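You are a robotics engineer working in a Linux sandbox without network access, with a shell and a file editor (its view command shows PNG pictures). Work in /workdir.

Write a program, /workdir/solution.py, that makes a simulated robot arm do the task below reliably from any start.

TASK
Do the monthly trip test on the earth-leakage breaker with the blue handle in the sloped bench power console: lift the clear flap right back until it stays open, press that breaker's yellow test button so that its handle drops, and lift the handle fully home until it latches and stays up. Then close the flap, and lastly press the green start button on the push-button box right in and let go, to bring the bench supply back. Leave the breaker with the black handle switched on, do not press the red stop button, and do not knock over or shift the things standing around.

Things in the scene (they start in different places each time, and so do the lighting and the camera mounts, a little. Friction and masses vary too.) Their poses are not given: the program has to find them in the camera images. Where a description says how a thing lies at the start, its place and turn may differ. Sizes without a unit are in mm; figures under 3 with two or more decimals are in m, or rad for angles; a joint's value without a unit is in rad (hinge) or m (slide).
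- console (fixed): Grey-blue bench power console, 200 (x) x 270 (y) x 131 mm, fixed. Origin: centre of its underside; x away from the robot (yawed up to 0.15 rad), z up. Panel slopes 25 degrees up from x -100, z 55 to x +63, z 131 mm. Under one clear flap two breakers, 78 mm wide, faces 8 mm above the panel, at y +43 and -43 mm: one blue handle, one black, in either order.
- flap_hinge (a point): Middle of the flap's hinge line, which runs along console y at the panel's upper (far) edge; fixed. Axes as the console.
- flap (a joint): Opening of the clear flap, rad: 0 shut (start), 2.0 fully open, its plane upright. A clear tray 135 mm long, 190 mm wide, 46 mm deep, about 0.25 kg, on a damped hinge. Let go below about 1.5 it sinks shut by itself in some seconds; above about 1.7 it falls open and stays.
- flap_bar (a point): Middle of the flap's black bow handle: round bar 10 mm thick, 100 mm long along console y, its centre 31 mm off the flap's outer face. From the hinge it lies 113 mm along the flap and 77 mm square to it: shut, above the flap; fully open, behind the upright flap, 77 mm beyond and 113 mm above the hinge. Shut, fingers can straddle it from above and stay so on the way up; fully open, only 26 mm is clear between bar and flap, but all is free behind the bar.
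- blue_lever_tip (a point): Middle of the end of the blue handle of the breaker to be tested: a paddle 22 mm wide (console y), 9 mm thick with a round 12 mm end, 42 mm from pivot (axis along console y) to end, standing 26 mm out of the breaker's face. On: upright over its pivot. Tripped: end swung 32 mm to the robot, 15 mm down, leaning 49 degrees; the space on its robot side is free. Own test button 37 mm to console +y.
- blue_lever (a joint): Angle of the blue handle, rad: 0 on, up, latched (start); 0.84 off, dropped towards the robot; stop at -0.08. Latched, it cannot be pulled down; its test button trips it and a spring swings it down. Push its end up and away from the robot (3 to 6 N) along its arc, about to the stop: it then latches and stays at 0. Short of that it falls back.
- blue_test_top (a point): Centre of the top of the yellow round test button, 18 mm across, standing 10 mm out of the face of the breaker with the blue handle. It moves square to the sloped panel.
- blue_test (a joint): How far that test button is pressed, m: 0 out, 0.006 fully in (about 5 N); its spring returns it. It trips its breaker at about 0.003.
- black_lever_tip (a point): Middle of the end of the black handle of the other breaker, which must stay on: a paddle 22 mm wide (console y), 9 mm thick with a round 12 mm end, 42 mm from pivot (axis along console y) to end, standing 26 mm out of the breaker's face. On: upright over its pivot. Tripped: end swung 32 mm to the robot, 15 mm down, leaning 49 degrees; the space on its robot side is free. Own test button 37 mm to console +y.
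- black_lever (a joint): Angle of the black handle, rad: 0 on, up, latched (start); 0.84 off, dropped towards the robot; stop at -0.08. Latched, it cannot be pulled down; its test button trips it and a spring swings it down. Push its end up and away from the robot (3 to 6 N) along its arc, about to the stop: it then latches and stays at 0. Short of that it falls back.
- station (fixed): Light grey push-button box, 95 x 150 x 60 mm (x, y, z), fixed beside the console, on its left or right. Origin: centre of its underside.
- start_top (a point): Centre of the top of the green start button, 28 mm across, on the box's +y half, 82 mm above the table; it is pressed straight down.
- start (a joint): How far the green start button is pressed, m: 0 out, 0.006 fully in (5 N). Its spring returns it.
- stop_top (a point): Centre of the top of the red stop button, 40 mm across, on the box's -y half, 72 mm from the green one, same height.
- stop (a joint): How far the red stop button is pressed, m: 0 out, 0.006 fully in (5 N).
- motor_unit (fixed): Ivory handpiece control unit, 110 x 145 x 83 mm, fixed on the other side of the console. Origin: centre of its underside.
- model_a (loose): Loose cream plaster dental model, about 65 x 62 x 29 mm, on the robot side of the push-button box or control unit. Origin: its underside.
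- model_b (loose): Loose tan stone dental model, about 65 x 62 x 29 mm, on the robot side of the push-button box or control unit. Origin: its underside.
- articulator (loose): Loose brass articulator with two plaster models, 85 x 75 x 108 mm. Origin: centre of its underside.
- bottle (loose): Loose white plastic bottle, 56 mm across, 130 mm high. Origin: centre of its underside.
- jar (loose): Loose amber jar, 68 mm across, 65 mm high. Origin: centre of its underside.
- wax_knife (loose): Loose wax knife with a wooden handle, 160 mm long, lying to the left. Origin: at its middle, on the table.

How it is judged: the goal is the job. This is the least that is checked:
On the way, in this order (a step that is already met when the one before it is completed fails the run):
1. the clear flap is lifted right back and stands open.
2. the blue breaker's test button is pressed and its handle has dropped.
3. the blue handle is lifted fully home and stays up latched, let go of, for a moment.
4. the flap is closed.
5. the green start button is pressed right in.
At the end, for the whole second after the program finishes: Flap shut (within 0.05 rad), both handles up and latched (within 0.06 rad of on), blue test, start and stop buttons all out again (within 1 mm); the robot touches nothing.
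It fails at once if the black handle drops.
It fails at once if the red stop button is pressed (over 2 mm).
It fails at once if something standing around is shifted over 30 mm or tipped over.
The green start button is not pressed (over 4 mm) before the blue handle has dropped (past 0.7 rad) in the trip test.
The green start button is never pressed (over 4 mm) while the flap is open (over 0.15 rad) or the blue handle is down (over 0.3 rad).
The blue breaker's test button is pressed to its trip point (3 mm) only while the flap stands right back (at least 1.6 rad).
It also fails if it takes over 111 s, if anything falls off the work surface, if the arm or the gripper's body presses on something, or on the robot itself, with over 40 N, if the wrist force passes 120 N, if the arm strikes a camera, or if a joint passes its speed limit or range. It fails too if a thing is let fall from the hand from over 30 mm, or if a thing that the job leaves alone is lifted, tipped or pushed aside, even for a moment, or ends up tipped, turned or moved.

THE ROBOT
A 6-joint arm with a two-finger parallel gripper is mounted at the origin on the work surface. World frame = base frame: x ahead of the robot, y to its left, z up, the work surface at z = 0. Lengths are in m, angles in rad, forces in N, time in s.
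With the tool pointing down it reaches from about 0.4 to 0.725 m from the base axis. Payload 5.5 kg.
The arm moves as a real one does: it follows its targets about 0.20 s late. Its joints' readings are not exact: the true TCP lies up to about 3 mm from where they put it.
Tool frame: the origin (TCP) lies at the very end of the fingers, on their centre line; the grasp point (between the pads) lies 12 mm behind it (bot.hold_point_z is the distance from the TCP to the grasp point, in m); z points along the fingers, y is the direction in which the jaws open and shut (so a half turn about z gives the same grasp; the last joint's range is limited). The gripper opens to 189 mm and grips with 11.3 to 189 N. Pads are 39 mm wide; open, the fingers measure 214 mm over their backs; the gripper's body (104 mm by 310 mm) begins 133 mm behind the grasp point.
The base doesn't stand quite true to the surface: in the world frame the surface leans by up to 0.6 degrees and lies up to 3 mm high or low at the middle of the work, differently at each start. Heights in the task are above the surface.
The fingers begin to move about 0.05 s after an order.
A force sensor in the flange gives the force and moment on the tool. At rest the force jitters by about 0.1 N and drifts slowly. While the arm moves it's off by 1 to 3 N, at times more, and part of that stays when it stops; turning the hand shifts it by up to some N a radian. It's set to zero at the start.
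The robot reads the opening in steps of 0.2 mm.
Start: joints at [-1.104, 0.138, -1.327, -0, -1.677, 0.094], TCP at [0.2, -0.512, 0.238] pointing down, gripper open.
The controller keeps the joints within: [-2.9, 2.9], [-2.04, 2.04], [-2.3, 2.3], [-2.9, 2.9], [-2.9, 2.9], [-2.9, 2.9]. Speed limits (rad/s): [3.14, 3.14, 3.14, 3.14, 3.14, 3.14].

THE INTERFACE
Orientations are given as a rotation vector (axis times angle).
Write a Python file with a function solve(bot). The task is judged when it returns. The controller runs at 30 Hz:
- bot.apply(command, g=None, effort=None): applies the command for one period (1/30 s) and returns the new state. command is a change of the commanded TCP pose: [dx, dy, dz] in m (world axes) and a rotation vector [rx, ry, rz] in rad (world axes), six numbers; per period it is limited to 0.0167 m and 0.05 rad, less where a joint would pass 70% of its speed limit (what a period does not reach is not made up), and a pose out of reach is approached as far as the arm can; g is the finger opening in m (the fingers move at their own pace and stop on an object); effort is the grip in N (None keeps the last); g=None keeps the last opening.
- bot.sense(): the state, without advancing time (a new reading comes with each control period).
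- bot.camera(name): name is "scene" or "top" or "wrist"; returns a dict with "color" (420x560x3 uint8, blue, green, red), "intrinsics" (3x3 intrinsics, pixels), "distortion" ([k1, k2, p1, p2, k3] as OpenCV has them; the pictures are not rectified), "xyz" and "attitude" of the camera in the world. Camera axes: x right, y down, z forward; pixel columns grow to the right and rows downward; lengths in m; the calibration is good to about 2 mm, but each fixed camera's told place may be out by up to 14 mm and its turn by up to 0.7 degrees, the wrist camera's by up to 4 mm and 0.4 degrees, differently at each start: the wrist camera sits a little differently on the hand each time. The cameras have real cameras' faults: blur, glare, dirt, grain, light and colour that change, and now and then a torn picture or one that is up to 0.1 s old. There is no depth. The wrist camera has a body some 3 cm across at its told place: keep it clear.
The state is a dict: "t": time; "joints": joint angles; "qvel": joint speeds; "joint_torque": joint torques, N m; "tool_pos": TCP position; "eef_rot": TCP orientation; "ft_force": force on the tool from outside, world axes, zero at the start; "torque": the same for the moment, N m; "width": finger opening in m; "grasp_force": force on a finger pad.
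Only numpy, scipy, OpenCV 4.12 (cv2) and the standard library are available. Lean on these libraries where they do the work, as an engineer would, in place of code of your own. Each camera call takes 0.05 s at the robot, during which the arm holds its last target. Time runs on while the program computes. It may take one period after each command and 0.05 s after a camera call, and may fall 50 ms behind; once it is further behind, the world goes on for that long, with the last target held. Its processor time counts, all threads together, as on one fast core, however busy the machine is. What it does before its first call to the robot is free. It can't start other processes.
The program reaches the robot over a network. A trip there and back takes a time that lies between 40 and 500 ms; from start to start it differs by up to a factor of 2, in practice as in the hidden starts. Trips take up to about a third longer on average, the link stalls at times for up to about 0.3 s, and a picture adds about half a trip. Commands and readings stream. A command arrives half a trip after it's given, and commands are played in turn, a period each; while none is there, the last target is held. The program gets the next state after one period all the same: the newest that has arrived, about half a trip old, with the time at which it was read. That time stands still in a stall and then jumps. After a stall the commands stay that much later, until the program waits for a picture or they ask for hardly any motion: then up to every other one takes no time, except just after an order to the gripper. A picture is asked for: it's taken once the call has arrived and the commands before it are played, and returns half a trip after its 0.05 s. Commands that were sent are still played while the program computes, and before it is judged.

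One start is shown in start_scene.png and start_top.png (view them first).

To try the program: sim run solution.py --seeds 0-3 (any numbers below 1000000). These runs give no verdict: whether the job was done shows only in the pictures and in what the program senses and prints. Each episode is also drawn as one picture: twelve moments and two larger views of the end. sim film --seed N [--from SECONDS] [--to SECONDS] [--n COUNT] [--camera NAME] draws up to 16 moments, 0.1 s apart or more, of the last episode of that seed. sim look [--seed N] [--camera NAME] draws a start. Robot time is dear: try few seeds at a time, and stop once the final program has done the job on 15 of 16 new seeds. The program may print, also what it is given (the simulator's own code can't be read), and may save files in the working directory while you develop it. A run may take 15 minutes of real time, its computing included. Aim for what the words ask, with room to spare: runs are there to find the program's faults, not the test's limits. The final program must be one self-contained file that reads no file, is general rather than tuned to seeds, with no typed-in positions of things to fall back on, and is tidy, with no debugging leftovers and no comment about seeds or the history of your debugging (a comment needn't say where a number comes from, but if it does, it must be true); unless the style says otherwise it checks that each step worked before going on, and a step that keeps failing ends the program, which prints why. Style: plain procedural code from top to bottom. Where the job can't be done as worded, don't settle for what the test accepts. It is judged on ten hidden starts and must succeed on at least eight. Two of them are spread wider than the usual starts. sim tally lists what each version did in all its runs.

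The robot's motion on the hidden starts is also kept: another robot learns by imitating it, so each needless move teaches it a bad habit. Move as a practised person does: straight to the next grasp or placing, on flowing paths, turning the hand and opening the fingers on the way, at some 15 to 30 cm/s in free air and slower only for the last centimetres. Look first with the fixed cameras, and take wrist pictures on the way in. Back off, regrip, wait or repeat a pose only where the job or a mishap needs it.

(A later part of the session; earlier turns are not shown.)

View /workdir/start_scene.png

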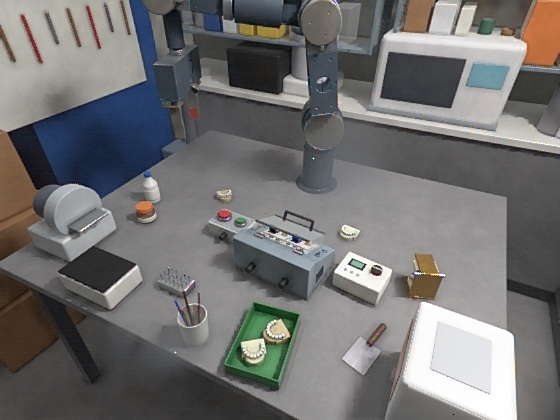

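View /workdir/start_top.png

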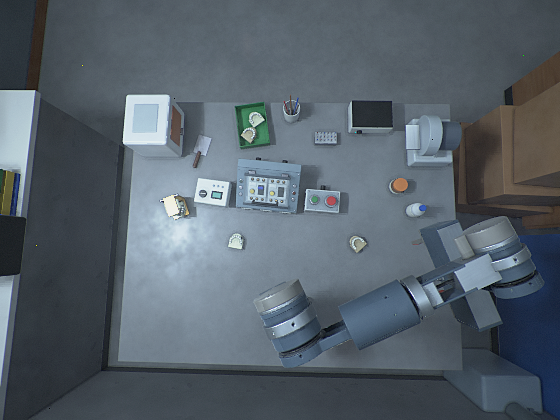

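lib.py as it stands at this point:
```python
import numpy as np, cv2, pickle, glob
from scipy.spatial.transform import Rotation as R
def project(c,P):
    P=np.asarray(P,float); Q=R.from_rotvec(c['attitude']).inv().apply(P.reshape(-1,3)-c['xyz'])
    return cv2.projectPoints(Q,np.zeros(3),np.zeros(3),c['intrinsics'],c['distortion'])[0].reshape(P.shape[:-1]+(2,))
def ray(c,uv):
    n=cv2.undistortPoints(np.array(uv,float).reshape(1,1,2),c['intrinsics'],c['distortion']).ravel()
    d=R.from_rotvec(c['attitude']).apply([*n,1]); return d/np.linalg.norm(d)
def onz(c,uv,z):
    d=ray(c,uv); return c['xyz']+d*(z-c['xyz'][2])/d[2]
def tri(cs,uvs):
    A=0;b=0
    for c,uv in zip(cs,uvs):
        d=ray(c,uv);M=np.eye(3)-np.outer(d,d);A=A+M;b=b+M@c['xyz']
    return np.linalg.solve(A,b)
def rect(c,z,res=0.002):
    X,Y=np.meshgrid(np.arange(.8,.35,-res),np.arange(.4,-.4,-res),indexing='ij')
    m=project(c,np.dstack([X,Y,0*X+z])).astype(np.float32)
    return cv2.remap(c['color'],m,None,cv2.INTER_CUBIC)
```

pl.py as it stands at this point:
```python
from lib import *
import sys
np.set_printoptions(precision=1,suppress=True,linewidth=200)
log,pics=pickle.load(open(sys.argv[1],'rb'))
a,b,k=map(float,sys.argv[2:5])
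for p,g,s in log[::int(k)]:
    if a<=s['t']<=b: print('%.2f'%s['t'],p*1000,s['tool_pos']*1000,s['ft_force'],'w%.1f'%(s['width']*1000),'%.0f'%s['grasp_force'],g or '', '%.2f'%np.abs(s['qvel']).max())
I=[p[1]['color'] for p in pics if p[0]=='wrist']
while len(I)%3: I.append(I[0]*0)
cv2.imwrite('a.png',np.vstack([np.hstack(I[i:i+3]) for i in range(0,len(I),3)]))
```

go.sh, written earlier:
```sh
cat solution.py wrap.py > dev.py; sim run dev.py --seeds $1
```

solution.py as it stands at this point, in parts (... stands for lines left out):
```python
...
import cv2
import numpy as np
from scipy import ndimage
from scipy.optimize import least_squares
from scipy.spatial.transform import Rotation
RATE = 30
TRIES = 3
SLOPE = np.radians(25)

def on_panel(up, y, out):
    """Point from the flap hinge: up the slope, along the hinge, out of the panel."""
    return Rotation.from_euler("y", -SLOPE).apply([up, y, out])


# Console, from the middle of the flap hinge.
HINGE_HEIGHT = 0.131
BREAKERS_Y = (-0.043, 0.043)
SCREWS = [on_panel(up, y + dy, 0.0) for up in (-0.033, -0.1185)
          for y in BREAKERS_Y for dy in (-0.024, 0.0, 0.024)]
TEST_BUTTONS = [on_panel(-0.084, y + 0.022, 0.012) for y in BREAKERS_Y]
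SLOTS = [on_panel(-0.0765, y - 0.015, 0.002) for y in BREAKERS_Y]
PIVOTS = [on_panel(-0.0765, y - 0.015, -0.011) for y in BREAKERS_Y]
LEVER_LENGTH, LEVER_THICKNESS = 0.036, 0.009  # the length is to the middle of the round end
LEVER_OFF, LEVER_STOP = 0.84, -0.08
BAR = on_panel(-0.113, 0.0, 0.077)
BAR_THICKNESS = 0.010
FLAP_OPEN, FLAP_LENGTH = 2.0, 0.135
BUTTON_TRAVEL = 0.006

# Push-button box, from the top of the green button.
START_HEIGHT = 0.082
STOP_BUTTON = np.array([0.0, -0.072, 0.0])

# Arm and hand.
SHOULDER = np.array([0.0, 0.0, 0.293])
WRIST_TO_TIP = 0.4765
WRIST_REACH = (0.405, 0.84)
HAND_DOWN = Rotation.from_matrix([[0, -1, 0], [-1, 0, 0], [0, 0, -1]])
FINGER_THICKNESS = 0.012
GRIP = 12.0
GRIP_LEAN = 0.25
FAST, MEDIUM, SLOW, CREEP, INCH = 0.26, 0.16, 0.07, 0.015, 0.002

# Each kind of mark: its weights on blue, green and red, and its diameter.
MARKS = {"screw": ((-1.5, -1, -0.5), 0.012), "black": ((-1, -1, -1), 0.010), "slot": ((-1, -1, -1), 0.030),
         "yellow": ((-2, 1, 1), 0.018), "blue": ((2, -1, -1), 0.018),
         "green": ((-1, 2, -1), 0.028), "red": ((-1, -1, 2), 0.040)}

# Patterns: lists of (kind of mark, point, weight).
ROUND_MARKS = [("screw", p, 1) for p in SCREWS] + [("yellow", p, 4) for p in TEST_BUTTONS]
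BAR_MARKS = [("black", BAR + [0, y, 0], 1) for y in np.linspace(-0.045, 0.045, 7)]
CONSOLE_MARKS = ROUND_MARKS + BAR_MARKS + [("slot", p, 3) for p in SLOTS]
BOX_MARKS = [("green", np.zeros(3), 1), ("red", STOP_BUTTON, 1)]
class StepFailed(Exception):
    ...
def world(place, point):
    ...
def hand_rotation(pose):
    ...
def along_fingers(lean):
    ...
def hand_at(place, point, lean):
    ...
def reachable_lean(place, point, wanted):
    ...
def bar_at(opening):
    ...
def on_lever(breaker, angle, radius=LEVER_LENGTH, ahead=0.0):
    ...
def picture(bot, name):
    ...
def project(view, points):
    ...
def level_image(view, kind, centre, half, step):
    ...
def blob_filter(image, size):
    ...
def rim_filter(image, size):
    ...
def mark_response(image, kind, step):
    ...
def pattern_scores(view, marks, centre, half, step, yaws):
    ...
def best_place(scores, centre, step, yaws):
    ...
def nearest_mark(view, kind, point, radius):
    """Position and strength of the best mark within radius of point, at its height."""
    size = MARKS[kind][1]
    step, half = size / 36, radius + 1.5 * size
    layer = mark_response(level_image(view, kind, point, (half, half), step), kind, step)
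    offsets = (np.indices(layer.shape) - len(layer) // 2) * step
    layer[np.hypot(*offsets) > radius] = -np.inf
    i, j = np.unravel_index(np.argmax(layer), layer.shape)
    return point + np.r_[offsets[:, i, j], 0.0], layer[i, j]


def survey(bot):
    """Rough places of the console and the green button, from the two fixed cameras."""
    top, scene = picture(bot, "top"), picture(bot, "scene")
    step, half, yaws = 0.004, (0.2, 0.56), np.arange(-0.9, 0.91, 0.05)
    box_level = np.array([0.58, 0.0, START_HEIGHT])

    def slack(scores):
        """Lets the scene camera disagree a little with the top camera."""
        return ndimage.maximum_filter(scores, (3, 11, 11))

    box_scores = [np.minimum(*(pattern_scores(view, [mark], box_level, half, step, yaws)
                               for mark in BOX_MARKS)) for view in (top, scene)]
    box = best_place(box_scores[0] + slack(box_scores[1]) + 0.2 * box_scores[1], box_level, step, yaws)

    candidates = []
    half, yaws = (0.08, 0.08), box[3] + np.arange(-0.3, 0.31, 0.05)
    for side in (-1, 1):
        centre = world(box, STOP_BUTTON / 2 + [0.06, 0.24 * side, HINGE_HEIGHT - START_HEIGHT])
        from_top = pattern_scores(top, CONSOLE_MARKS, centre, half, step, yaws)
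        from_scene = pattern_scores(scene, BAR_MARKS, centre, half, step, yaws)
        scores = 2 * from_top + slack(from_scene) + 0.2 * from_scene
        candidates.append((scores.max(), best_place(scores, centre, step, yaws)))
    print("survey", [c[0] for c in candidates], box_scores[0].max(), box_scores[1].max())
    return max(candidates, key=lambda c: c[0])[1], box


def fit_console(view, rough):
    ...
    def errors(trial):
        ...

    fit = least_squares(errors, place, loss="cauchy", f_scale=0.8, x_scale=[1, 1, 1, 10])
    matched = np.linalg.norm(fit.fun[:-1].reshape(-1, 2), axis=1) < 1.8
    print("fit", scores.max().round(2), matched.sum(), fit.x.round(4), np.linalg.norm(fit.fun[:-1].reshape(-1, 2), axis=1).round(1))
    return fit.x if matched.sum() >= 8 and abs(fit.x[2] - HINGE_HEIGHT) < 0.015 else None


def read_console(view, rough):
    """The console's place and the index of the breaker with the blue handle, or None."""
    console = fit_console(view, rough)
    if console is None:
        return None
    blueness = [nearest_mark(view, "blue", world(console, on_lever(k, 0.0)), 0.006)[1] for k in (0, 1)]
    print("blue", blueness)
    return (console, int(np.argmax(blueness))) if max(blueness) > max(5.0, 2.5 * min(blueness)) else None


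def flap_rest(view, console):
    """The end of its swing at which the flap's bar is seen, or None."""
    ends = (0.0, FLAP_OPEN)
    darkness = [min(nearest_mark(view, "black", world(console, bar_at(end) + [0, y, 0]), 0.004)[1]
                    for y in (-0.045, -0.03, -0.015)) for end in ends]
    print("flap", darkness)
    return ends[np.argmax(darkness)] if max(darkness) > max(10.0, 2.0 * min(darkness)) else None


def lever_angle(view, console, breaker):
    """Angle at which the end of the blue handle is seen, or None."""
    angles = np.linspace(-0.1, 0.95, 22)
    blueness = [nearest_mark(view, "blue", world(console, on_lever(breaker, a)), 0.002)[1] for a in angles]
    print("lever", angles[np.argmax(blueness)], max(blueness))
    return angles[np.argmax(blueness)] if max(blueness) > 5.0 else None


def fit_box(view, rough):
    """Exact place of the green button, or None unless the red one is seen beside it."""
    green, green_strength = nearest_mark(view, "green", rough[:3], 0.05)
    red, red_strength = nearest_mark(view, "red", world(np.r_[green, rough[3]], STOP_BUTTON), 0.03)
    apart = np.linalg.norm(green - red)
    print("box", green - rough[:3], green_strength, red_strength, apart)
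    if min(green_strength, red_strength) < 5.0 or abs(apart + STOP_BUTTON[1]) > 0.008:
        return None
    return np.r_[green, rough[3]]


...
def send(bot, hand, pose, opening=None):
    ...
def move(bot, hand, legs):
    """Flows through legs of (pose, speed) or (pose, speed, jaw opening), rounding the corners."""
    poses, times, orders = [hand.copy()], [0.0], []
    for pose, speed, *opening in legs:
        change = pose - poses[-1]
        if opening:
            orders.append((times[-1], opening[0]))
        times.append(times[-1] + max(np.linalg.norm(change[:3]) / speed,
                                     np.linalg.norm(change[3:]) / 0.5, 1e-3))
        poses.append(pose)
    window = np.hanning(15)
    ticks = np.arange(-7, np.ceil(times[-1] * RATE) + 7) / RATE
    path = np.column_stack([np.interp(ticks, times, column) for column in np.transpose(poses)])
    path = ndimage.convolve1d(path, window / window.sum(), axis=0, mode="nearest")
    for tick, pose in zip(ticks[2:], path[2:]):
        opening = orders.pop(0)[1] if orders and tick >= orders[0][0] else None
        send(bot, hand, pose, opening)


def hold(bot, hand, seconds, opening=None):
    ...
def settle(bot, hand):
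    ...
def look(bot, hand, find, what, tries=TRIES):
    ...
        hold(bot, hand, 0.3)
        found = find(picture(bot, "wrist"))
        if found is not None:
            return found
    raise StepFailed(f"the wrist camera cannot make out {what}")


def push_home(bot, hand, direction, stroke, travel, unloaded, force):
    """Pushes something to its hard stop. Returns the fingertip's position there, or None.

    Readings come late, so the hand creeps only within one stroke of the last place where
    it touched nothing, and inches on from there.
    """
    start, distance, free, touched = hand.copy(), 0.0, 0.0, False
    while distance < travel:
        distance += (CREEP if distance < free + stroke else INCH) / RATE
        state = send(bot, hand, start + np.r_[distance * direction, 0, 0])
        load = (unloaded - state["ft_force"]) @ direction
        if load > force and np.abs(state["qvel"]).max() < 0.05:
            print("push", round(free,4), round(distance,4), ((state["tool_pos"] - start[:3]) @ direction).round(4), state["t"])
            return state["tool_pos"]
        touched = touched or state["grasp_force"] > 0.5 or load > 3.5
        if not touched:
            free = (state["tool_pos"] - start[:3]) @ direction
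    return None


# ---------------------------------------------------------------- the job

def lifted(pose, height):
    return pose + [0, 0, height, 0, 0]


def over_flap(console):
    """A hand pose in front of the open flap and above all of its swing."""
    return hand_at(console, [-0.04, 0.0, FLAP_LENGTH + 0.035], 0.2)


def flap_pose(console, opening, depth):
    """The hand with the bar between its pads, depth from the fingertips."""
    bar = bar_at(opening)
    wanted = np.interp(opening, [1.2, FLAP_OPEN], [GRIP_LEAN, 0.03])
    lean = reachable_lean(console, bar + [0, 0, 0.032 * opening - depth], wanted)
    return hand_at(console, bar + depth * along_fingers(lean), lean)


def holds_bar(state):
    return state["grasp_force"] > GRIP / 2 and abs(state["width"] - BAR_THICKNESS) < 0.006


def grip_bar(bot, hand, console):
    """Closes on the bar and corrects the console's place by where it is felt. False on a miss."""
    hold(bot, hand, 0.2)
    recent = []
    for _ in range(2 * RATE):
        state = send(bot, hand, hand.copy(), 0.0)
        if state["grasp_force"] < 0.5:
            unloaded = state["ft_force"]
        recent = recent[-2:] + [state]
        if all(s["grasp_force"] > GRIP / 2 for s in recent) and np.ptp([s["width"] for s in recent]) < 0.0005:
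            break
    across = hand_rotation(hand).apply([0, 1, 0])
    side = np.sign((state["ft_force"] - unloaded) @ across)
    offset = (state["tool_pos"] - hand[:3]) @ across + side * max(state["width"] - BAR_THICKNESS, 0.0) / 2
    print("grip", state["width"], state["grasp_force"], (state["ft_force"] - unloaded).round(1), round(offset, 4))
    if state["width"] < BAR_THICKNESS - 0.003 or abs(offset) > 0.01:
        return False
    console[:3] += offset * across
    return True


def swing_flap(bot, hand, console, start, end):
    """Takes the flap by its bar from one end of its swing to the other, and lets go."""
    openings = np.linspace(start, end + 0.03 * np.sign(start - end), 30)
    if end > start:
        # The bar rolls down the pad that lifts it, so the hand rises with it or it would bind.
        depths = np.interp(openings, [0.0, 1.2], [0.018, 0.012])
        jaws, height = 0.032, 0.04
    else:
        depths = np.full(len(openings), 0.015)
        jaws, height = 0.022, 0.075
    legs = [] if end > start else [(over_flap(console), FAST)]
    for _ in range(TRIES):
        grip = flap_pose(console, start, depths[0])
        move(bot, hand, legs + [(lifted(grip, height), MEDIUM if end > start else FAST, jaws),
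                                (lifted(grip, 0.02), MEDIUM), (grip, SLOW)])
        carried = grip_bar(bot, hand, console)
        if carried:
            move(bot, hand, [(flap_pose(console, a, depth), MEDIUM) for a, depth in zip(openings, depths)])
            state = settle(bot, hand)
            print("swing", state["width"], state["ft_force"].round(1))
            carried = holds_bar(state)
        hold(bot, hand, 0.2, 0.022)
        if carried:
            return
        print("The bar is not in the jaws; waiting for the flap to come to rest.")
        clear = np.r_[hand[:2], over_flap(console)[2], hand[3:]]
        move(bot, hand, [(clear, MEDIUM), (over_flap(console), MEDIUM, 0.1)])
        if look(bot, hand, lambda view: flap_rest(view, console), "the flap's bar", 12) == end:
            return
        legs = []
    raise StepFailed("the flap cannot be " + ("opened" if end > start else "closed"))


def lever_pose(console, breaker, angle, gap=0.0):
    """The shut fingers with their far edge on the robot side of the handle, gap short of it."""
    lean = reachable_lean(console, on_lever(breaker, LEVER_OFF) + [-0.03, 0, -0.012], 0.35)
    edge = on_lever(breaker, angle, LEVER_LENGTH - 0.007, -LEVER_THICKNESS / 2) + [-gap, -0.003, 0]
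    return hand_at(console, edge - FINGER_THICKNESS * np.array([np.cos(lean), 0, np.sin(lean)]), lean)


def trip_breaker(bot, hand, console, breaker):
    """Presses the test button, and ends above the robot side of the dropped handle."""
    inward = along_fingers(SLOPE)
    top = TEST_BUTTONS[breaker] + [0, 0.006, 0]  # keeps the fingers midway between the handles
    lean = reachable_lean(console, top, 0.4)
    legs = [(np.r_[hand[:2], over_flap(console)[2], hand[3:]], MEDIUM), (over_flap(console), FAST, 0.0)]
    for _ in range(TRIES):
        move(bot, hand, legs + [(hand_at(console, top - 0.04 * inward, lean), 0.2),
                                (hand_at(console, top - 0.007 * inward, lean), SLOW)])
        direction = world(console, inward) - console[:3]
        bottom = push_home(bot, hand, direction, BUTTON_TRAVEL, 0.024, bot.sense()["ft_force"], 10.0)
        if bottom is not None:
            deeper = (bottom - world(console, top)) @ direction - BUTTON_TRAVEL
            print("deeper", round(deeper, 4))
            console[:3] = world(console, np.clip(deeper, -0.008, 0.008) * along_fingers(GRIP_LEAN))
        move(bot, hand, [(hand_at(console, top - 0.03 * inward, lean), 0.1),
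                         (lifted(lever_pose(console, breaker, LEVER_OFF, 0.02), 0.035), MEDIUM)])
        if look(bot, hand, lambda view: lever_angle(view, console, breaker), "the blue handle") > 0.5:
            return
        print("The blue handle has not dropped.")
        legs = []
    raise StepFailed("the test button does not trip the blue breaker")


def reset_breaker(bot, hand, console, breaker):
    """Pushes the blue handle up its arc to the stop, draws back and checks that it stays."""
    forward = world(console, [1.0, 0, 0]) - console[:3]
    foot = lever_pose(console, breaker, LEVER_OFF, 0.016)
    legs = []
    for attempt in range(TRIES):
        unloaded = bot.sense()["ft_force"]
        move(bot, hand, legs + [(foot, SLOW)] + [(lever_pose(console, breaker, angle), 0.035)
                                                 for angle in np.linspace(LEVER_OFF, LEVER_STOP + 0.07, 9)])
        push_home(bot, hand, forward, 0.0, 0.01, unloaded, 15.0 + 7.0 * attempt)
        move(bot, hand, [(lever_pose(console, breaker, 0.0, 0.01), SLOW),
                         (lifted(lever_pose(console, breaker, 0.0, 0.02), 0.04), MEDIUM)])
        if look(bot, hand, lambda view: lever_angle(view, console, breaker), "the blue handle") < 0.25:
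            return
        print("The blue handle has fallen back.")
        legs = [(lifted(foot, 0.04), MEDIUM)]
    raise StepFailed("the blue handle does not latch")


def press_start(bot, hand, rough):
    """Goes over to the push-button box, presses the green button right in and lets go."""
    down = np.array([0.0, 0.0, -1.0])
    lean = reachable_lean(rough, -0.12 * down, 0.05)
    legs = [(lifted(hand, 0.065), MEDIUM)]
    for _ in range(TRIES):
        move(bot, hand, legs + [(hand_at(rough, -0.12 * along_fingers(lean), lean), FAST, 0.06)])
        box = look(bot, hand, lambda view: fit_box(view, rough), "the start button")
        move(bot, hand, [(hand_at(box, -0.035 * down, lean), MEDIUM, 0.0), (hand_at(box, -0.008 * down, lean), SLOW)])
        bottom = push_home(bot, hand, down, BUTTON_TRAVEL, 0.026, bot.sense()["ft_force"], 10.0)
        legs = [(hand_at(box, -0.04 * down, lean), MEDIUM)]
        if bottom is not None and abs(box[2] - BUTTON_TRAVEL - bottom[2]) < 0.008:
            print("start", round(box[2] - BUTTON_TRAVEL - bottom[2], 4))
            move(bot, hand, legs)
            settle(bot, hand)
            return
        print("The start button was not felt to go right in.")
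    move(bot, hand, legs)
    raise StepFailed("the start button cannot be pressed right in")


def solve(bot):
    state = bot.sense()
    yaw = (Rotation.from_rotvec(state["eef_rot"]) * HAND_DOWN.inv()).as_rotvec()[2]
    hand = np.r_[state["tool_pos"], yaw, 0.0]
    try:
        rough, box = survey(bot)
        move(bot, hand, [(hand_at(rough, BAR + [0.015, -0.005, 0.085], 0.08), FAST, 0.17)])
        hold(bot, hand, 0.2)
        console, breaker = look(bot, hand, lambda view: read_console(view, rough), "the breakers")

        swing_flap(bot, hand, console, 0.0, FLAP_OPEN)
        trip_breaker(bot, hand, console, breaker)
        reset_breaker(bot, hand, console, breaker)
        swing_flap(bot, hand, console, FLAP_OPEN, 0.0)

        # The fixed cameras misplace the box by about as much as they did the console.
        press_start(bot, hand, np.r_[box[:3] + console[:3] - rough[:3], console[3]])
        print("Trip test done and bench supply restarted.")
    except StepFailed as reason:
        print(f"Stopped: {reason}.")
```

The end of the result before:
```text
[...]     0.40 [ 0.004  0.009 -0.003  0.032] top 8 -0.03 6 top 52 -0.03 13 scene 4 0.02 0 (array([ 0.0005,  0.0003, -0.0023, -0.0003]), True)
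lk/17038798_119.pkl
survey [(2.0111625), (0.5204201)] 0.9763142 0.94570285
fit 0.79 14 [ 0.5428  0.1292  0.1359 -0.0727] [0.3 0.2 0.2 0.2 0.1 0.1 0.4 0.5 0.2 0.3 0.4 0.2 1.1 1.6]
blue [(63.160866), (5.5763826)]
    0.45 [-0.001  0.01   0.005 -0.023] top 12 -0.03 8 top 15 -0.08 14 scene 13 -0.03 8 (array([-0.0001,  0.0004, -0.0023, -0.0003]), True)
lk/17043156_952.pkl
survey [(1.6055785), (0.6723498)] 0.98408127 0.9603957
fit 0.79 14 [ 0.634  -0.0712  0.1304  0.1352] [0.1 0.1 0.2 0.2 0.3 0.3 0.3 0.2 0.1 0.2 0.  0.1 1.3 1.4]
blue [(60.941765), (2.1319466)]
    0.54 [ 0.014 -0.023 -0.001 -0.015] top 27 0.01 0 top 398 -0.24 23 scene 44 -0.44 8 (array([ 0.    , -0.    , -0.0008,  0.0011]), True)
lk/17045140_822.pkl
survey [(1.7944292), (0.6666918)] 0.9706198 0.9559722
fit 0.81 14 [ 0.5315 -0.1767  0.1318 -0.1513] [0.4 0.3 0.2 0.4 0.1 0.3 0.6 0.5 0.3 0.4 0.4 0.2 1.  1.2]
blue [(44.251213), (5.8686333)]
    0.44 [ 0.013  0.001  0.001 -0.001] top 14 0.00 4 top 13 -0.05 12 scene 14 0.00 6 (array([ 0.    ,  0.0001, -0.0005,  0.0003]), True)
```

```bash
cd /workdir; python3 - <<'E'
import re
s=open('solution.py').read()
s=re.sub(r'\n *print\("(survey|fit|blue|flap|lever|box|push|grip|swing|deeper|start)",.*','',s)
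def rep(a,b):
    global s
    assert a in s,a
    s=s.replace(a,b)
rep('''RATE = 30
''','''cv2.setNumThreads(1)

RATE = 30
''')
rep('''STOP_BUTTON = np.array([0.0, -0.072, 0.0])
''','''STOP_BUTTON = np.array([0.0, -0.072, 0.0])
BOX_BESIDE = 0.24  # about how far its middle stands to one side of the console's

# The part of the bench that is searched: its middle and half its size.
BENCH_MIDDLE, BENCH_HALF = (0.53, 0.0), (0.26, 0.56)
''')
rep('''0.004, (0.2, 0.56), np.arange(-0.9''','''0.004, BENCH_HALF, np.arange(-0.9''')
rep('np.array([0.58, 0.0, START_HEIGHT])','np.r_[BENCH_MIDDLE, START_HEIGHT]')
rep('0.24 * side','BOX_BESIDE * side')
rep('(3, 11, 11)','(3, 15, 15)')
rep('box[3] + np.arange(-0.3, 0.31, 0.05)','box[3] + np.arange(-0.45, 0.46, 0.05)')
rep('size / 36, radius','size / 28, radius')
rep('rough[:3], 0.05)','rough[:3], 0.04)')
rep('''HINGE_HEIGHT = 0.131
''','''HINGE_HEIGHT = 0.131
''')
rep('''# Arm and hand.
''','''# Arm and hand. WRIST_REACH bounds the distance from the shoulder to the wrist.
''')
rep('''FAST, MEDIUM, SLOW, CREEP, INCH = 0.26, 0.16, 0.07, 0.015, 0.002''','''FAST, MEDIUM, SLOW, CREEP, INCH = 0.26, 0.16, 0.07, 0.015, 0.002
TURN_SPEED = 0.5
JAWS_AT_SHUT_BAR, JAWS_AT_OPEN_BAR = 0.032, 0.022''')
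rep('np.linalg.norm(change[3:]) / 0.5','np.linalg.norm(change[3:]) / TURN_SPEED')
a=s.index('def look(');b=s.index('def push_home')
s=s[:a]+'''def look(bot, hand, find, what):
    """Takes a wrist picture for find to read, and others from a little aside if it cannot."""
    for attempt in range(TRIES + 1):
        if attempt:
            aside = world(hand[:4], [0.0, 0.03 * (-1) ** attempt, 0.015])
            move(bot, hand, [(np.r_[aside, hand[3:]], MEDIUM)])
        hold(bot, hand, 0.5 if attempt else 0.3)
        found = find(picture(bot, "wrist"))
        if found is not None:
            return found
    raise StepFailed(f"the wrist camera cannot make out {what}")


'''+s[b:]
a=s.index('def lifted(');b=s.index('def lever_pose')
s=s[:a]+'''def lifted(pose, height):
    return pose + [0, 0, height, 0, 0]


def over_flap(console):
    """A hand pose in front of the open flap and above all of its swing."""
    return hand_at(console, [-0.04, 0.0, FLAP_LENGTH + 0.035], 0.2)


def above_swing(console, pose):
    """The pose moved straight up to above the flap's swing."""
    return lifted(pose, over_flap(console)[2] - pose[2])


def flap_pose(console, opening, depth):
    """The hand with the bar between its pads, depth from the fingertips."""
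    bar = bar_at(opening)
    wanted = np.interp(opening, [1.2, FLAP_OPEN], [GRIP_LEAN, 0.03])
    headroom = np.interp(opening, [0.0, FLAP_OPEN], [-0.018, 0.05])  # to rise clear of the open flap
    lean = reachable_lean(console, bar + [0, 0, headroom], wanted)
    return hand_at(console, bar + depth * along_fingers(lean), lean)


def grip_bar(bot, hand, console):
    """Closes on the bar and corrects the console's place by where it is felt. False on a miss."""
    hold(bot, hand, 0.2)
    unloaded, recent = bot.sense()["ft_force"], []
    for _ in range(2 * RATE):
        state = send(bot, hand, hand.copy(), 0.0)
        if state["grasp_force"] < 0.5:
            unloaded = state["ft_force"]
        recent = recent[-2:] + [state["width"]] if state["grasp_force"] > GRIP / 2 else []
        if len(recent) == 3 and np.ptp(recent) < 0.0005 and recent[0] < JAWS_AT_OPEN_BAR - 0.001:
            break
    across = hand_rotation(hand).apply([0, 1, 0])
    side = np.sign((state["ft_force"] - unloaded) @ across)
    offset = (state["tool_pos"] - hand[:3]) @ across + side * max(state["width"] - BAR_THICKNESS, 0.0) / 2
    if state["width"] < BAR_THICKNESS - 0.003 or abs(offset) > 0.012:
        return False
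    console[:3] += offset * across
    return True


def swing_flap(bot, hand, console, end):
    """Takes the flap by its bar to the end of its swing, FLAP_OPEN or 0, and lets go."""
    to_open = end == FLAP_OPEN
    if to_open:
        start, openings = 0.0, np.linspace(0.0, FLAP_OPEN - 0.03, 30)
        # The bar rolls down the pad that lifts it, so the hand rises with it or it would bind.
        depths = np.interp(openings, [0.0, 0.9, FLAP_OPEN], [0.018, 0.011, 0.014])
        jaws_before, jaws_after = JAWS_AT_SHUT_BAR, JAWS_AT_OPEN_BAR
    else:
        start, openings = FLAP_OPEN, np.linspace(FLAP_OPEN, 0.02, 30)
        depths = np.full(len(openings), 0.015)
        jaws_before, jaws_after = JAWS_AT_OPEN_BAR, JAWS_AT_SHUT_BAR
    for _ in range(TRIES):
        above = flap_pose(console, start, -0.012)
        legs = [] if to_open else [(over_flap(console), FAST, jaws_before), (above_swing(console, above), FAST)]
        move(bot, hand, legs + [(above, MEDIUM, jaws_before), (flap_pose(console, start, depths[0]), SLOW)])
        carried = grip_bar(bot, hand, console)
        if carried:
            move(bot, hand, [(flap_pose(console, a, depth), MEDIUM) for a, depth in zip(openings, depths)])
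            state = settle(bot, hand)
            carried = state["grasp_force"] > GRIP / 2 and abs(state["width"] - BAR_THICKNESS) < 0.006
        hold(bot, hand, 0.2, jaws_after if carried else jaws_before)
        if carried:
            return
        print("The bar is not in the jaws; waiting for the flap to come to rest.")
        move(bot, hand, [(above_swing(console, hand), MEDIUM), (over_flap(console), MEDIUM, 0.1)])
        hold(bot, hand, 4.0)
        if look(bot, hand, lambda view: flap_rest(view, console), "the flap's bar") == end:
            return
    raise StepFailed("the flap cannot be " + ("opened" if to_open else "closed"))


'''+s[b:]
rep('(np.r_[hand[:2], over_flap(console)[2], hand[3:]], MEDIUM)','(above_swing(console, hand), MEDIUM)')
rep('console, 0.0, FLAP_OPEN)\n','console, FLAP_OPEN)\n')
rep('console, FLAP_OPEN, 0.0)\n','console, 0.0)\n')
rep('''    down = np.array([0.0, 0.0, -1.0])
    lean = reachable_lean(rough, -0.12 * down, 0.05)''','''    up = np.array([0.0, 0.0, 1.0])
    lean = reachable_lean(rough, 0.12 * up, 0.05)''')
s=s.replace('-0.035 * down','0.035 * up').replace('-0.008 * down','0.009 * up').replace('-0.04 * down','0.04 * up').replace('hand, down, BUTTON_TRAVEL, 0.026','hand, -up, BUTTON_TRAVEL, 0.028')
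rep("bottom[2]) < 0.008","bottom[2]) < 0.01")
open('solution.py','w').write(s)
E
cat >> wrap.py <<'E'
def _spy(name,fmt):
    f=globals()[name]
    def g(*a,**k):
        pre=[x.copy() if isinstance(x,np.ndarray) else x for x in a]
        r=f(*a,**k); print(name[:9],fmt(r,a,pre),end=' | '); return r
    globals()[name]=g
_spy('read_console',lambda r,a,p:r and (r[0].round(3),r[1]))
_spy('lever_angle',lambda r,a,p:r if r is None else round(r,2))
_spy('flap_rest',lambda r,a,p:r)
_spy('fit_box',lambda r,a,p:r if r is None else ((r-a[1])[:2]*1e3).round())
_spy('grip_bar',lambda r,a,p:(r,round(float((a[2]-p[2])[0]*1e3),1)))
_spy('push_home',lambda r,a,p:r if r is None else round(float((r-p[1][:3])@a[2]*1e3),1))
E
cp wrap.py wrapf.py; cat >> wrapf.py <<'E'
_send=send; _n={'a':0,'b':0,'push':0}; _sf=swing_flap; _ph=push_home
def send(bot,hand,pose,opening=None):
    st=bot.sense()
    k=_n.get('on')
    if k and _n[k]==0 and st['grasp_force']>6 and ((k=='a' and pose[2]>.225) or (k=='b' and st['width']<.012 and pose[2]>.2)):
        _n[k]=1; print('INJECT',k); _n['hold']=12
    if _n.get('hold',0)>0:
        _n['hold']-=1; return _send(bot,hand,hand.copy()+[0,0,0,0,0],0.022) if False else _send(bot,hand,pose,0.024)
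    return _send(bot,hand,pose,opening)
def swing_flap(bot,hand,c,end):
    _n['on']='a' if end else 'b'; _sf(bot,hand,c,end); _n['on']=None
E
sh go.sh 6,20,25,15 | grep -v drawn
```

```text
seed 6: ran (36.22 s, 0.31 s of it while the program computed)
  peaks (forces smoothed over 0.04 s; joint_speed as a share of its limit): {'wrist_N': 25.11, 'joint_speed': 0.52}
  printed:
    d/run_17238957.pkl
    read_cons (array([0.615, 0.077, 0.135, 0.225]), 1) | grip_bar (True, 1.2) | push_home 15.4 | lever_ang 0.75 | push_home 1.1 | lever_ang 0.05 | grip_bar (True, 0.4) | fit_box [ 1. -5.] | push_home 13.2 | Trip test done and bench supply restarted.
seed 20: ran (37.14 s, 0.13 s of it while the program computed)
  peaks (forces smoothed over 0.04 s; joint_speed as a share of its limit): {'wrist_N': 33.93, 'joint_speed': 0.38}
  printed:
    d/run_17238970.pkl
    read_cons (array([ 0.55 , -0.024,  0.133,  0.273]), 1) | grip_bar (True, -0.3) | push_home 13.1 | lever_ang 0.7 | push_home 1.3 | lever_ang 0.0 | grip_bar (True, 0.4) | fit_box [-1. -4.] | push_home 15.8 | Trip test done and bench supply restarted.
seed 25: ran (33.27 s, 0.25 s of it while the program computed)
  peaks (forces smoothed over 0.04 s; joint_speed as a share of its limit): {'wrist_N': 35.57, 'joint_speed': 0.4}
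  printed:
    d/run_17238948.pkl
    read_cons (array([ 0.531, -0.177,  0.132, -0.151]), 0) | grip_bar (True, -2.6) | push_home 11.7 | lever_ang 0.6 | push_home 0.3 | lever_ang -0.1 | grip_bar (True, 0.4) | fit_box [ 0. -4.] | push_home 15.2 | Trip test done and bench supply restarted.
seed 15: ran (36.08 s, 0.12 s of it while the program computed)
  peaks (forces smoothed over 0.04 s; joint_speed as a share of its limit): {'wrist_N': 36.33, 'joint_speed': 0.52}
  printed:
    d/run_17238842.pkl
    read_cons (array([ 0.609,  0.163,  0.133, -0.002]), 1) | grip_bar (True, -4.5) | push_home 14.3 | lever_ang 0.55 | push_home 1.3 | lever_ang -0.1 | grip_bar (True, 0.2) | fit_box [2. 1.] | push_home 12.3 | Trip test done and bench supply restarted.
4 run
```

```bash
cd /workdir; python3 - <<'E'
s=open('solution.py').read()
def rep(a,b):
    global s
    assert a in s,a
    s=s.replace(a,b)
rep('def trip_breaker(bot, hand, console, breaker)','def trip_breaker(bot, hand, console, seen, breaker)')
rep('def reset_breaker(bot, hand, console, breaker)','def reset_breaker(bot, hand, console, seen, breaker)')
rep('lambda view: lever_angle(view, console, breaker)','lambda view: lever_angle(view, seen, breaker)')
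rep('"the blue handle") > 0.5','"the blue handle") > 0.45')
rep('''console, breaker = look(bot, hand, lambda view: read_console(view, rough), "the breakers")
''','''seen, breaker = look(bot, hand, lambda view: read_console(view, rough), "the breakers")
        console = seen.copy()  # corrected by touch from here on, while pictures are read against seen
''')
rep('        trip_breaker(bot, hand, console, breaker)','        trip_breaker(bot, hand, console, seen, breaker)')
rep('        reset_breaker(bot, hand, console, breaker)','        reset_breaker(bot, hand, console, seen, breaker)')
rep('bar_at(end) + [0, y, 0]), 0.004)','bar_at(end) + [0, y, 0]), 0.008)')
open('solution.py','w').write(s)
E
cp wrap.py wrapf.py; cat >> wrapf.py <<'E'
_n={'g':0,'p':0,'l':0}; _gb=grip_bar; _ph=push_home; _mv=move; _lp=lever_pose; _fb=fit_box
def grip_bar(bot,hand,c):
    _n['g']+=1
    if _n['g'] in (1,3): return False
    r=_gb(bot,hand,c); _n['slip']=True; return r
def move(bot,hand,legs):
    if _n.pop('slip',0):
        k=22 if _n['g']==4 else 29
        _mv(bot,hand,legs[:k] if _n['g']==2 else legs[:12]); hold(bot,hand,.3,.024); return
    _mv(bot,hand,legs)
def push_home(*a):
    _n['p']+=1
    return None if _n['p'] in (1,3,5) else _ph(*a)
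def lever_pose(c,b,angle,gap=0.):
    return _lp(c,b,max(angle,.3) if _n['p']==2 and gap==0 else angle,gap)
def fit_box(*a):
    _n['l']+=1
    return None if _n['l']==1 else _fb(*a)
E
cat > stray.py <<'E'
from lib import *
import sys
for f in sys.argv[1:]:
    log,_=pickle.load(open(f,'rb'));out=[];cur=None
    for p,g,s in log:
        F=np.linalg.norm(s['ft_force'])
        if F>7 or (s['grasp_force']>.5):
            if cur is None or s['t']-cur[1]>.35: cur=[s['t'],s['t'],0,0];out.append(cur)
            cur[1]=s['t'];cur[2]=max(cur[2],F);cur[3]=max(cur[3],s['grasp_force'])
    Q=np.array([l[2]['joints'] for l in log])
    print(f[6:],' '.join('%.1f-%.1f:%.0f/%.0f'%tuple(c) for c in out),'q3 %.2f %.2f q5 %.2f'%(Q[:,2].min(),Q[:,2].max(),Q[:,4].min()),'drift %.1f'%(1e3*np.linalg.norm(log[-1][0]-log[-1][2]['tool_pos'])))
E
python3 stray.py d/run_1723*; cat solution.py wrapf.py > fault.py; sim run fault.py --seeds 9
```

```text
17238842.pkl 7.1-10.3:37/12 11.3-11.3:8/0 14.3-15.7:24/11 18.3-21.1:23/11 24.7-27.6:15/17 32.5-34.1:21/10 q3 -2.11 -0.70 q5 -1.84 drift 2.7
17238948.pkl 5.5-8.8:42/13 9.8-9.8:7/0 12.3-13.6:21/10 16.2-18.6:23/10 22.1-24.9:11/12 30.0-31.3:19/9 q3 -2.21 -1.01 q5 -1.77 drift 1.7
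17238957.pkl 6.7-9.8:27/17 10.8-10.8:10/0 13.9-15.4:26/12 18.1-21.0:26/12 24.4-27.4:13/12 32.6-34.2:19/9 q3 -2.16 -0.71 q5 -1.84 drift 2.2
17238970.pkl 6.6-9.8:35/12 10.6-10.7:9/0 13.7-15.3:23/11 17.9-21.2:43/14 24.8-27.9:13/12 33.3-35.1:24/12 q3 -2.21 -1.04 q5 -1.76 drift 1.6
seed 9: ran (77.63 s, 0.24 s of it while the program computed)
  peaks (forces smoothed over 0.04 s; joint_speed as a share of its limit): {'wrist_N': 33.7, 'joint_speed': 0.5}
  printed:
    d/run_17339177.pkl
    read_cons (array([0.644, 0.001, 0.13 , 0.003]), 1) | The bar is not in the jaws; waiting for the flap to come to rest.
    flap_rest 0.0 | grip_bar (True, 2.3) | The bar is not in the jaws; waiting for the flap to come to rest.
    flap_rest 2.0 | lever_ang -0.05 | The blue handle has not dropped.
    push_home 14.3 | lever_ang 0.7 | lever_ang None | lever_ang None | lever_ang 0.85 | The blue handle has fallen back.
    push_home 1.1 | lever_ang -0.05 | The bar is not in the jaws; waiting for the flap to come to rest.
    flap_rest 2.0 | grip_bar (True, 0.4) | The bar is not in the jaws; waiting for the flap to come to rest.
    flap_rest 0.0 | fit_box [ 1. -7.] | The start button was not felt to go right in.
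    fit_box [ 1. -7.] | push_home 14.6 | Trip test done and bench supply restarted.
seed 9 drawn, picture: /workdir/pics/film_44_9.png
1 run
```

```bash
cd /workdir; python3 pl.py d/run_17238948.pkl 5.3 9 3; echo;  python3 pl.py d/run_17238842.pkl 6.9 10.4 3; echo; python3 pl.py d/run_17238970.pkl 17.5 21.4 3
```

```bash
cd /workdir; sim film --seed 20 --from 12 --to 23 --n 12 --camera wrist
```

```text
5.39 [ 402.5 -157.1  136.6] [ 402.5 -157.5  137.9] [-0.5  0.5  0.5] w31.9 0  0.01
5.52 [ 402.5 -157.1  136.6] [ 401.2 -157.2  136.8] [-36.1   4.4  20.2] w13.0 13  0.04
5.62 [ 402.5 -157.1  136.6] [ 400.8 -157.2  136.7] [-29.2   6.   19.7] w12.4 12  0.00
5.72 [ 402.3 -157.1  137. ] [ 400.8 -157.2  136.7] [-29.5   6.   20. ] w12.4 12  0.00
5.82 [ 402.2 -157.1  140.5] [ 400.8 -157.2  136.7] [-29.5   6.   20. ] w12.4 12  0.00
5.88 [ 403.5 -157.2  150.1] [ 400.8 -157.2  136.7] [-29.5   6.2  19.9] w12.4 12  0.00
6.01 [ 407.3 -157.8  164.1] [ 400.8 -157.2  136.7] [-29.    6.   19.9] w12.4 12  0.00
6.07 [ 413.2 -158.7  178.8] [ 400.2 -157.   136.5] [-29.5   3.3  18.9] w11.0 12  0.04
6.22 [ 420.7 -159.9  192.8] [ 399.9 -156.9  139. ] [-3.4 -3.7 -3.9] w9.7 12  0.16
6.31 [ 429.6 -161.2  206. ] [ 401.5 -157.2  147.2] [-3.3  3.6 -3.7] w9.7 12  0.26
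6.41 [ 439.9 -162.8  218. ] [ 404.8 -157.8  159.4] [-6.3  9.3 -1.1] w9.7 12  0.34
6.51 [ 451.5 -164.6  228.8] [ 409.7 -158.5  172.3] [-11.2   6.9   2.4] w9.7 12  0.39
6.58 [ 464.3 -166.5  237.9] [ 414.5 -159.2  182.2] [-15.7   3.3   4.7] w9.9 12  0.42
6.72 [ 478.3 -168.6  245.2] [ 425.5 -160.7  199.7] [-22.6  -2.9  13.1] w9.9 12  0.45
6.80 [ 493.1 -170.9  250.4] [ 434.5 -162.   210.2] [-15.4  -2.4   9.6] w9.7 12  0.46
6.92 [ 508.5 -173.3  253.7] [ 448.9 -164.   223.2] [-8.8 -3.2  4.5] w9.7 12  0.46
7.02 [ 524.1 -175.6  255.1] [ 461.7 -165.9  232.4] [-6.8 -4.1  3.7] w9.7 12  0.46
7.11 [ 539.8 -178.   254.7] [ 474.4 -167.7  239.3] [-5.8 -2.7  2.9] w9.7 12  0.47
7.19 [ 555.4 -180.4  252.2] [ 486.5 -169.6  244.3] [-4.4 -2.4  2. ] w9.7 12  0.52
7.22 [ 570.5 -182.7  247.9] [ 491.4 -170.3  246. ] [-3.6 -3.   3.5] w9.7 12  0.55
7.40 [ 584.7 -184.9  242.1] [ 518.2 -174.5  251.3] [-4.8 -2.7  1.8] w9.7 12  0.74
7.51 [ 595.3 -186.5  236.7] [ 532.8 -176.8  251.5] [ 0.7 -2.2  5. ] w9.7 12  0.48
7.61 [ 600.3 -187.3  233.8] [ 540.4 -178.   251.1] [-4.3 -3.5  1.3] w9.7 12  0.42
7.72 [ 601.3 -187.4  233.2] [ 551.1 -179.7  249.9] [-3.5 -2.7  1.8] w9.7 12  0.64
7.81 [ 601.3 -187.4  233.2] [ 562.8 -181.6  247.2] [-3.4 -2.7  4. ] w9.7 12  0.72
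7.91 [ 601.3 -187.4  233.2] [ 576.2 -183.8  242.6] [-0.9 -4.5  4.6] w9.7 12  0.70
8.01 [ 601.3 -187.4  233.2] [ 587.4 -185.6  237.5] [ 1.4 -4.   4.6] w9.7 12  0.53
8.12 [ 601.3 -187.4  233.2] [ 595.  -186.8  233.3] [ 1.4 -4.3  3.2] w9.7 12  0.29
8.18 [ 601.3 -187.4  233.2] [ 597.4 -187.2  231.8] [-0.1 -4.4  2.6] w9.7 12  0.17
8.28 [ 601.3 -187.4  233.2] [ 599.  -187.5  230.8] [-1.6 -3.  -0.5] w9.7 12  0.08
8.28 [ 601.3 -187.4  233.2] [ 599.  -187.5  230.8] [-1.6 -3.  -0.5] w9.7 12  0.08
8.28 [ 601.3 -187.4  233.2] [ 599.  -187.5  230.8] [-1.6 -3.  -0.5] w9.7 12  0.08
8.61 [ 601.3 -187.4  233.2] [ 599.2 -187.5  230.8] [-7.5 -4.5 -9.4] w9.7 12 0.022 0.00
8.72 [ 601.3 -187.4  233.2] [ 599.2 -187.5  230.8] [-7.4 -4.7 -9.4] w9.7 12 0.022 0.00
8.82 [ 601.3 -187.4  233.4] [ 599.2 -187.5  230.8] [-7.6 -4.5 -9.5] w9.7 12  0.00
8.92 [ 601.3 -187.4  236.4] [ 600.2 -187.2  231.7] [-0.3  0.3  1. ] w18.9 0  0.02

6.99 [478.8 163.7 137.5] [478.8 164.1 138.4] [ 0.3 -0.2  1.4] w31.9 0  0.01
7.09 [478.8 163.7 137.5] [478.2 163.7 137.8] [-28.   12.6  14.1] w18.0 12  0.01
7.19 [478.8 163.7 137.5] [478.1 163.7 137.7] [-28.6  11.6  17.2] w18.0 12  0.00
7.29 [478.2 163.7 138.2] [478.1 163.7 137.8] [-28.   11.4  17.4] w18.0 12  0.00
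7.38 [477.4 163.7 142.7] [478.1 163.7 137.8] [-28.4  11.6  17.3] w18.0 12  0.00
7.49 [478.7 163.7 153.4] [478.1 163.7 137.8] [-28.5  11.6  17.4] w18.0 12  0.00
7.59 [483.  163.7 167.8] [478.1 163.7 137.8] [-28.4  11.5  17.3] w18.0 12  0.00
7.66 [489.4 163.7 182.4] [478.1 163.7 137.8] [-28.5  11.4  17.3] w18.0 12  0.00
7.79 [497.3 163.7 196.2] [478.1 163.7 137.8] [-28.3  11.5  17.1] w18.0 12  0.00
7.86 [506.6 163.7 209.1] [477.4 163.3 137.5] [-25.1  19.8   8.8] w16.6 12  0.04
7.95 [517.3 163.6 220.9] [474.7 161.6 137.7] [-26.4  22.2  -0.9] w10.6 12  0.16
8.08 [529.3 163.6 231.4] [477.1 161.5 151.2] [-18.7  11.8   2.5] w9.9 12  0.30
8.15 [542.5 163.6 240.2] [479.7 161.4 160. ] [-25.   12.6   6.5] w9.9 12  0.35
8.29 [556.8 163.6 246.9] [487.9 161.3 179.4] [-28.3   9.8  11.9] w10.8 12  0.43
8.39 [572.  163.6 251.7] [496.2 161.2 193.1] [-29.6   7.8  16.1] w12.1 12  0.46
8.46 [587.6 163.5 254.7] [502.6 161.1 201.9] [-30.2   6.9  20.7] w13.0 12  0.47
8.59 [603.5 163.5 255.7] [518.7 160.5 218.2] [-11.4   3.2   7.6] w9.7 12  0.48
8.68 [619.4 163.5 254.8] [529.6 160.4 226.6] [-7.2  3.1  4.6] w9.7 12  0.49
8.68 [635.  163.4 252. ] [529.6 160.4 226.6] [-7.2  3.1  4.6] w9.7 12  0.49
8.88 [650.2 163.4 247.3] [558.5 160.  242.3] [-4.5  1.2  3.8] w9.7 12  0.56
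8.98 [664.1 163.4 241.3] [573.5 159.9 247.1] [-3.8  0.4  2.7] w9.7 12  0.67
9.08 [673.7 163.4 236.3] [589.  159.8 250.1] [-2.3  0.2  2.2] w9.7 12  0.81
9.18 [677.6 163.4 234. ] [603.5 159.8 251.1] [-2.1  0.5  3.2] w9.7 12  0.92
9.18 [678.2 163.4 233.7] [603.5 159.8 251.1] [-2.1  0.5  3.2] w9.7 12  0.92
9.18 [678.2 163.4 233.7] [603.5 159.8 251.1] [-2.1  0.5  3.2] w9.7 12  0.92
9.47 [678.2 163.4 233.7] [649.9 159.7 243. ] [0.4 0.2 1.7] w9.7 12  0.95
9.59 [678.2 163.4 233.7] [663.8 159.7 237. ] [2.3 2.  2.1] w9.7 12  0.63
9.68 [678.2 163.4 233.7] [669.7 159.7 233.9] [0.5 2.3 0.8] w9.7 12  0.45
9.78 [678.2 163.4 233.7] [674.3 159.8 231.2] [ 0.5  0.2 -0.9] w9.7 12  0.25
9.87 [678.2 163.4 233.7] [675.3 159.8 230.7] [-4.2 -4.  -7.5] w9.9 12  0.15
9.98 [678.2 163.4 233.7] [675.6 159.9 230.6] [ -6.7  -6.1 -12.3] w9.9 12  0.05
10.07 [678.2 163.4 233.7] [675.9 159.9 230.4] [ -7.3  -6.1 -12.3] w9.9 12 0.022 0.02
10.18 [678.2 163.4 233.7] [676.  159.9 230.3] [ -7.5  -5.8 -12.6] w9.9 12 0.022 0.01
10.27 [678.2 163.4 233.9] [676.  159.9 230.3] [ -7.6  -5.8 -12.6] w9.9 12  0.00
10.38 [678.2 163.4 236.9] [676.6 160.1 230.9] [1.8 1.1 2.1] w14.6 0  0.04

17.52 [445.4 -27.7 104.1] [431.2 -32.7 109.1] [-0.7 -0.  -0.3] w0.5 0  0.11
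17.62 [447.9 -27.  106. ] [433.3 -31.6 105.9] [ 0.8 -0.2  1.4] w0.5 0  0.09
17.73 [450.3 -26.4 108.4] [434.7 -30.2 102.8] [-0.2 -0.1  0.6] w0.5 0  0.09
17.82 [452.9 -25.7 110.6] [435.3 -28.9  99.7] [-0.5 -0.2 -0.9] w0.5 0  0.09
17.92 [455.7 -24.9 112.5] [438.  -27.7  99.5] [-0.2  0.1 -0.3] w0.5 0  0.09
18.02 [458.7 -24.  114. ] [441.3 -26.7 101.4] [-16.1  -5.2   7.9] w0.5 6  0.08
18.12 [461.8 -23.2 115.1] [444.4 -25.7 103.4] [-9.7 -3.4  5.3] w0.5 4  0.08
18.23 [464.1 -22.5 115.8] [447.7 -24.7 105.7] [-9.3 -2.6  5.8] w0.5 4  0.09
18.32 [465.2 -22.2 116. ] [450.6 -24.  107.7] [-9.5 -1.5  5.1] w0.5 4  0.09
18.41 [465.4 -22.2 116.1] [453.6 -23.2 109.5] [-9.1 -1.2  4.5] w0.5 3  0.09
18.50 [465.5 -22.1 116.1] [456.2 -22.5 110.9] [-7.4 -1.3  3.6] w0.5 3  0.07
18.60 [465.7 -22.1 116.1] [458.7 -21.7 112.1] [-4.4 -1.1  1.7] w0.5 2  0.07
18.72 [465.9 -22.  116.1] [461.2 -21.2 113.1] [-3.5  0.9 -3.2] w0.5 2  0.06
18.79 [466.1 -22.  116.1] [462.5 -21.2 113.9] [-5.1  1.8 -3.5] w0.5 2  0.04
18.93 [466.3 -21.9 116.1] [464.4 -21.7 115.4] [-3.2  1.1 -2.5] w0.5 1  0.02
18.99 [466.4 -21.9 116.1] [464.9 -21.8 115.9] [-3.9  1.3 -2.7] w0.5 2  0.01
19.10 [466.6 -21.8 116.1] [465.1 -21.8 115.9] [-5.5  2.2 -2.7] w0.5 2  0.01
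19.20 [466.8 -21.7 116.1] [465.3 -21.8 116. ] [-5.4  2.1 -2.9] w0.5 3  0.01
19.30 [467.  -21.7 116.1] [465.4 -21.7 116. ] [-5.5  2.  -2.3] w0.5 3  0.01
19.42 [467.2 -21.6 116.1] [465.6 -21.7 116. ] [-5.6  2.  -2. ] w0.5 3  0.01
19.51 [467.4 -21.6 116.1] [465.7 -21.6 116. ] [-5.9  1.8 -1.7] w0.5 3  0.01
19.62 [467.6 -21.5 116.1] [465.8 -21.6 116. ] [-5.9  1.7 -1.4] w0.5 3  0.00
19.70 [467.8 -21.5 116.1] [466.  -21.6 116. ] [-5.7  1.6 -1.4] w0.5 3  0.00
19.80 [468.  -21.4 116.1] [466.1 -21.5 116. ] [-5.8  1.6 -1. ] w0.5 3  0.00
19.93 [468.2 -21.4 116.1] [466.2 -21.5 116. ] [-5.9  1.6 -0.7] w0.5 3  0.01
20.02 [468.4 -21.3 116.1] [466.3 -21.5 116. ] [-7.3  1.   0.2] w0.5 3  0.00
20.12 [468.6 -21.3 116.1] [466.4 -21.4 116. ] [-9.7  0.9  1.7] w0.5 5  0.00
20.22 [468.8 -21.2 116.1] [466.4 -21.4 115.9] [-12.5   0.8   3.4] w0.5 6  0.00
20.31 [469.  -21.2 116.1] [466.5 -21.4 115.9] [-14.9   0.8   5.5] w0.5 7  0.00
20.41 [468.9 -21.2 116.1] [466.6 -21.4 115.9] [-17.8   0.3   7.6] w0.5 9  0.01
20.52 [467.7 -21.5 116.1] [466.6 -21.4 115.8] [-21.   -0.2  10.1] w0.5 10  0.00
20.61 [463.9 -22.6 116.3] [466.7 -21.4 115.8] [-23.7  -0.3  11.9] w0.5 12  0.00
20.72 [458.4 -24.1 119.1] [466.7 -21.4 115.8] [-26.8  -0.5  14.1] w0.5 13  0.00
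20.76 [453.3 -25.5 127.8] [466.8 -21.4 115.8] [-27.7  -0.9  14.7] w0.5 14  0.01
20.92 [449.5 -26.6 140.9] [466.8 -21.4 115.8] [-29.2  -0.7  15.9] w0.5 14  0.00
20.99 [447.  -27.3 151.2] [466.7 -21.4 115.8] [-25.7  -0.7  13.4] w0.5 13  0.01
21.08 [446.  -27.6 155.5] [466.6 -21.4 117.4] [-13.8  -1.5 -13.3] w0.5 7  0.08
21.23 [445.8 -27.6 156. ] [464.8 -23.  123.8] [-2.7  0.1 -4.8] w0.5 2  0.16
21.31 [445.8 -27.6 156. ] [460.1 -24.4 128.4] [0.9 0.5 2. ] w0.5 0  0.23
```

```text
picture: /workdir/pics/part_0_20.png
```

View /workdir/pics/part_0_20.png

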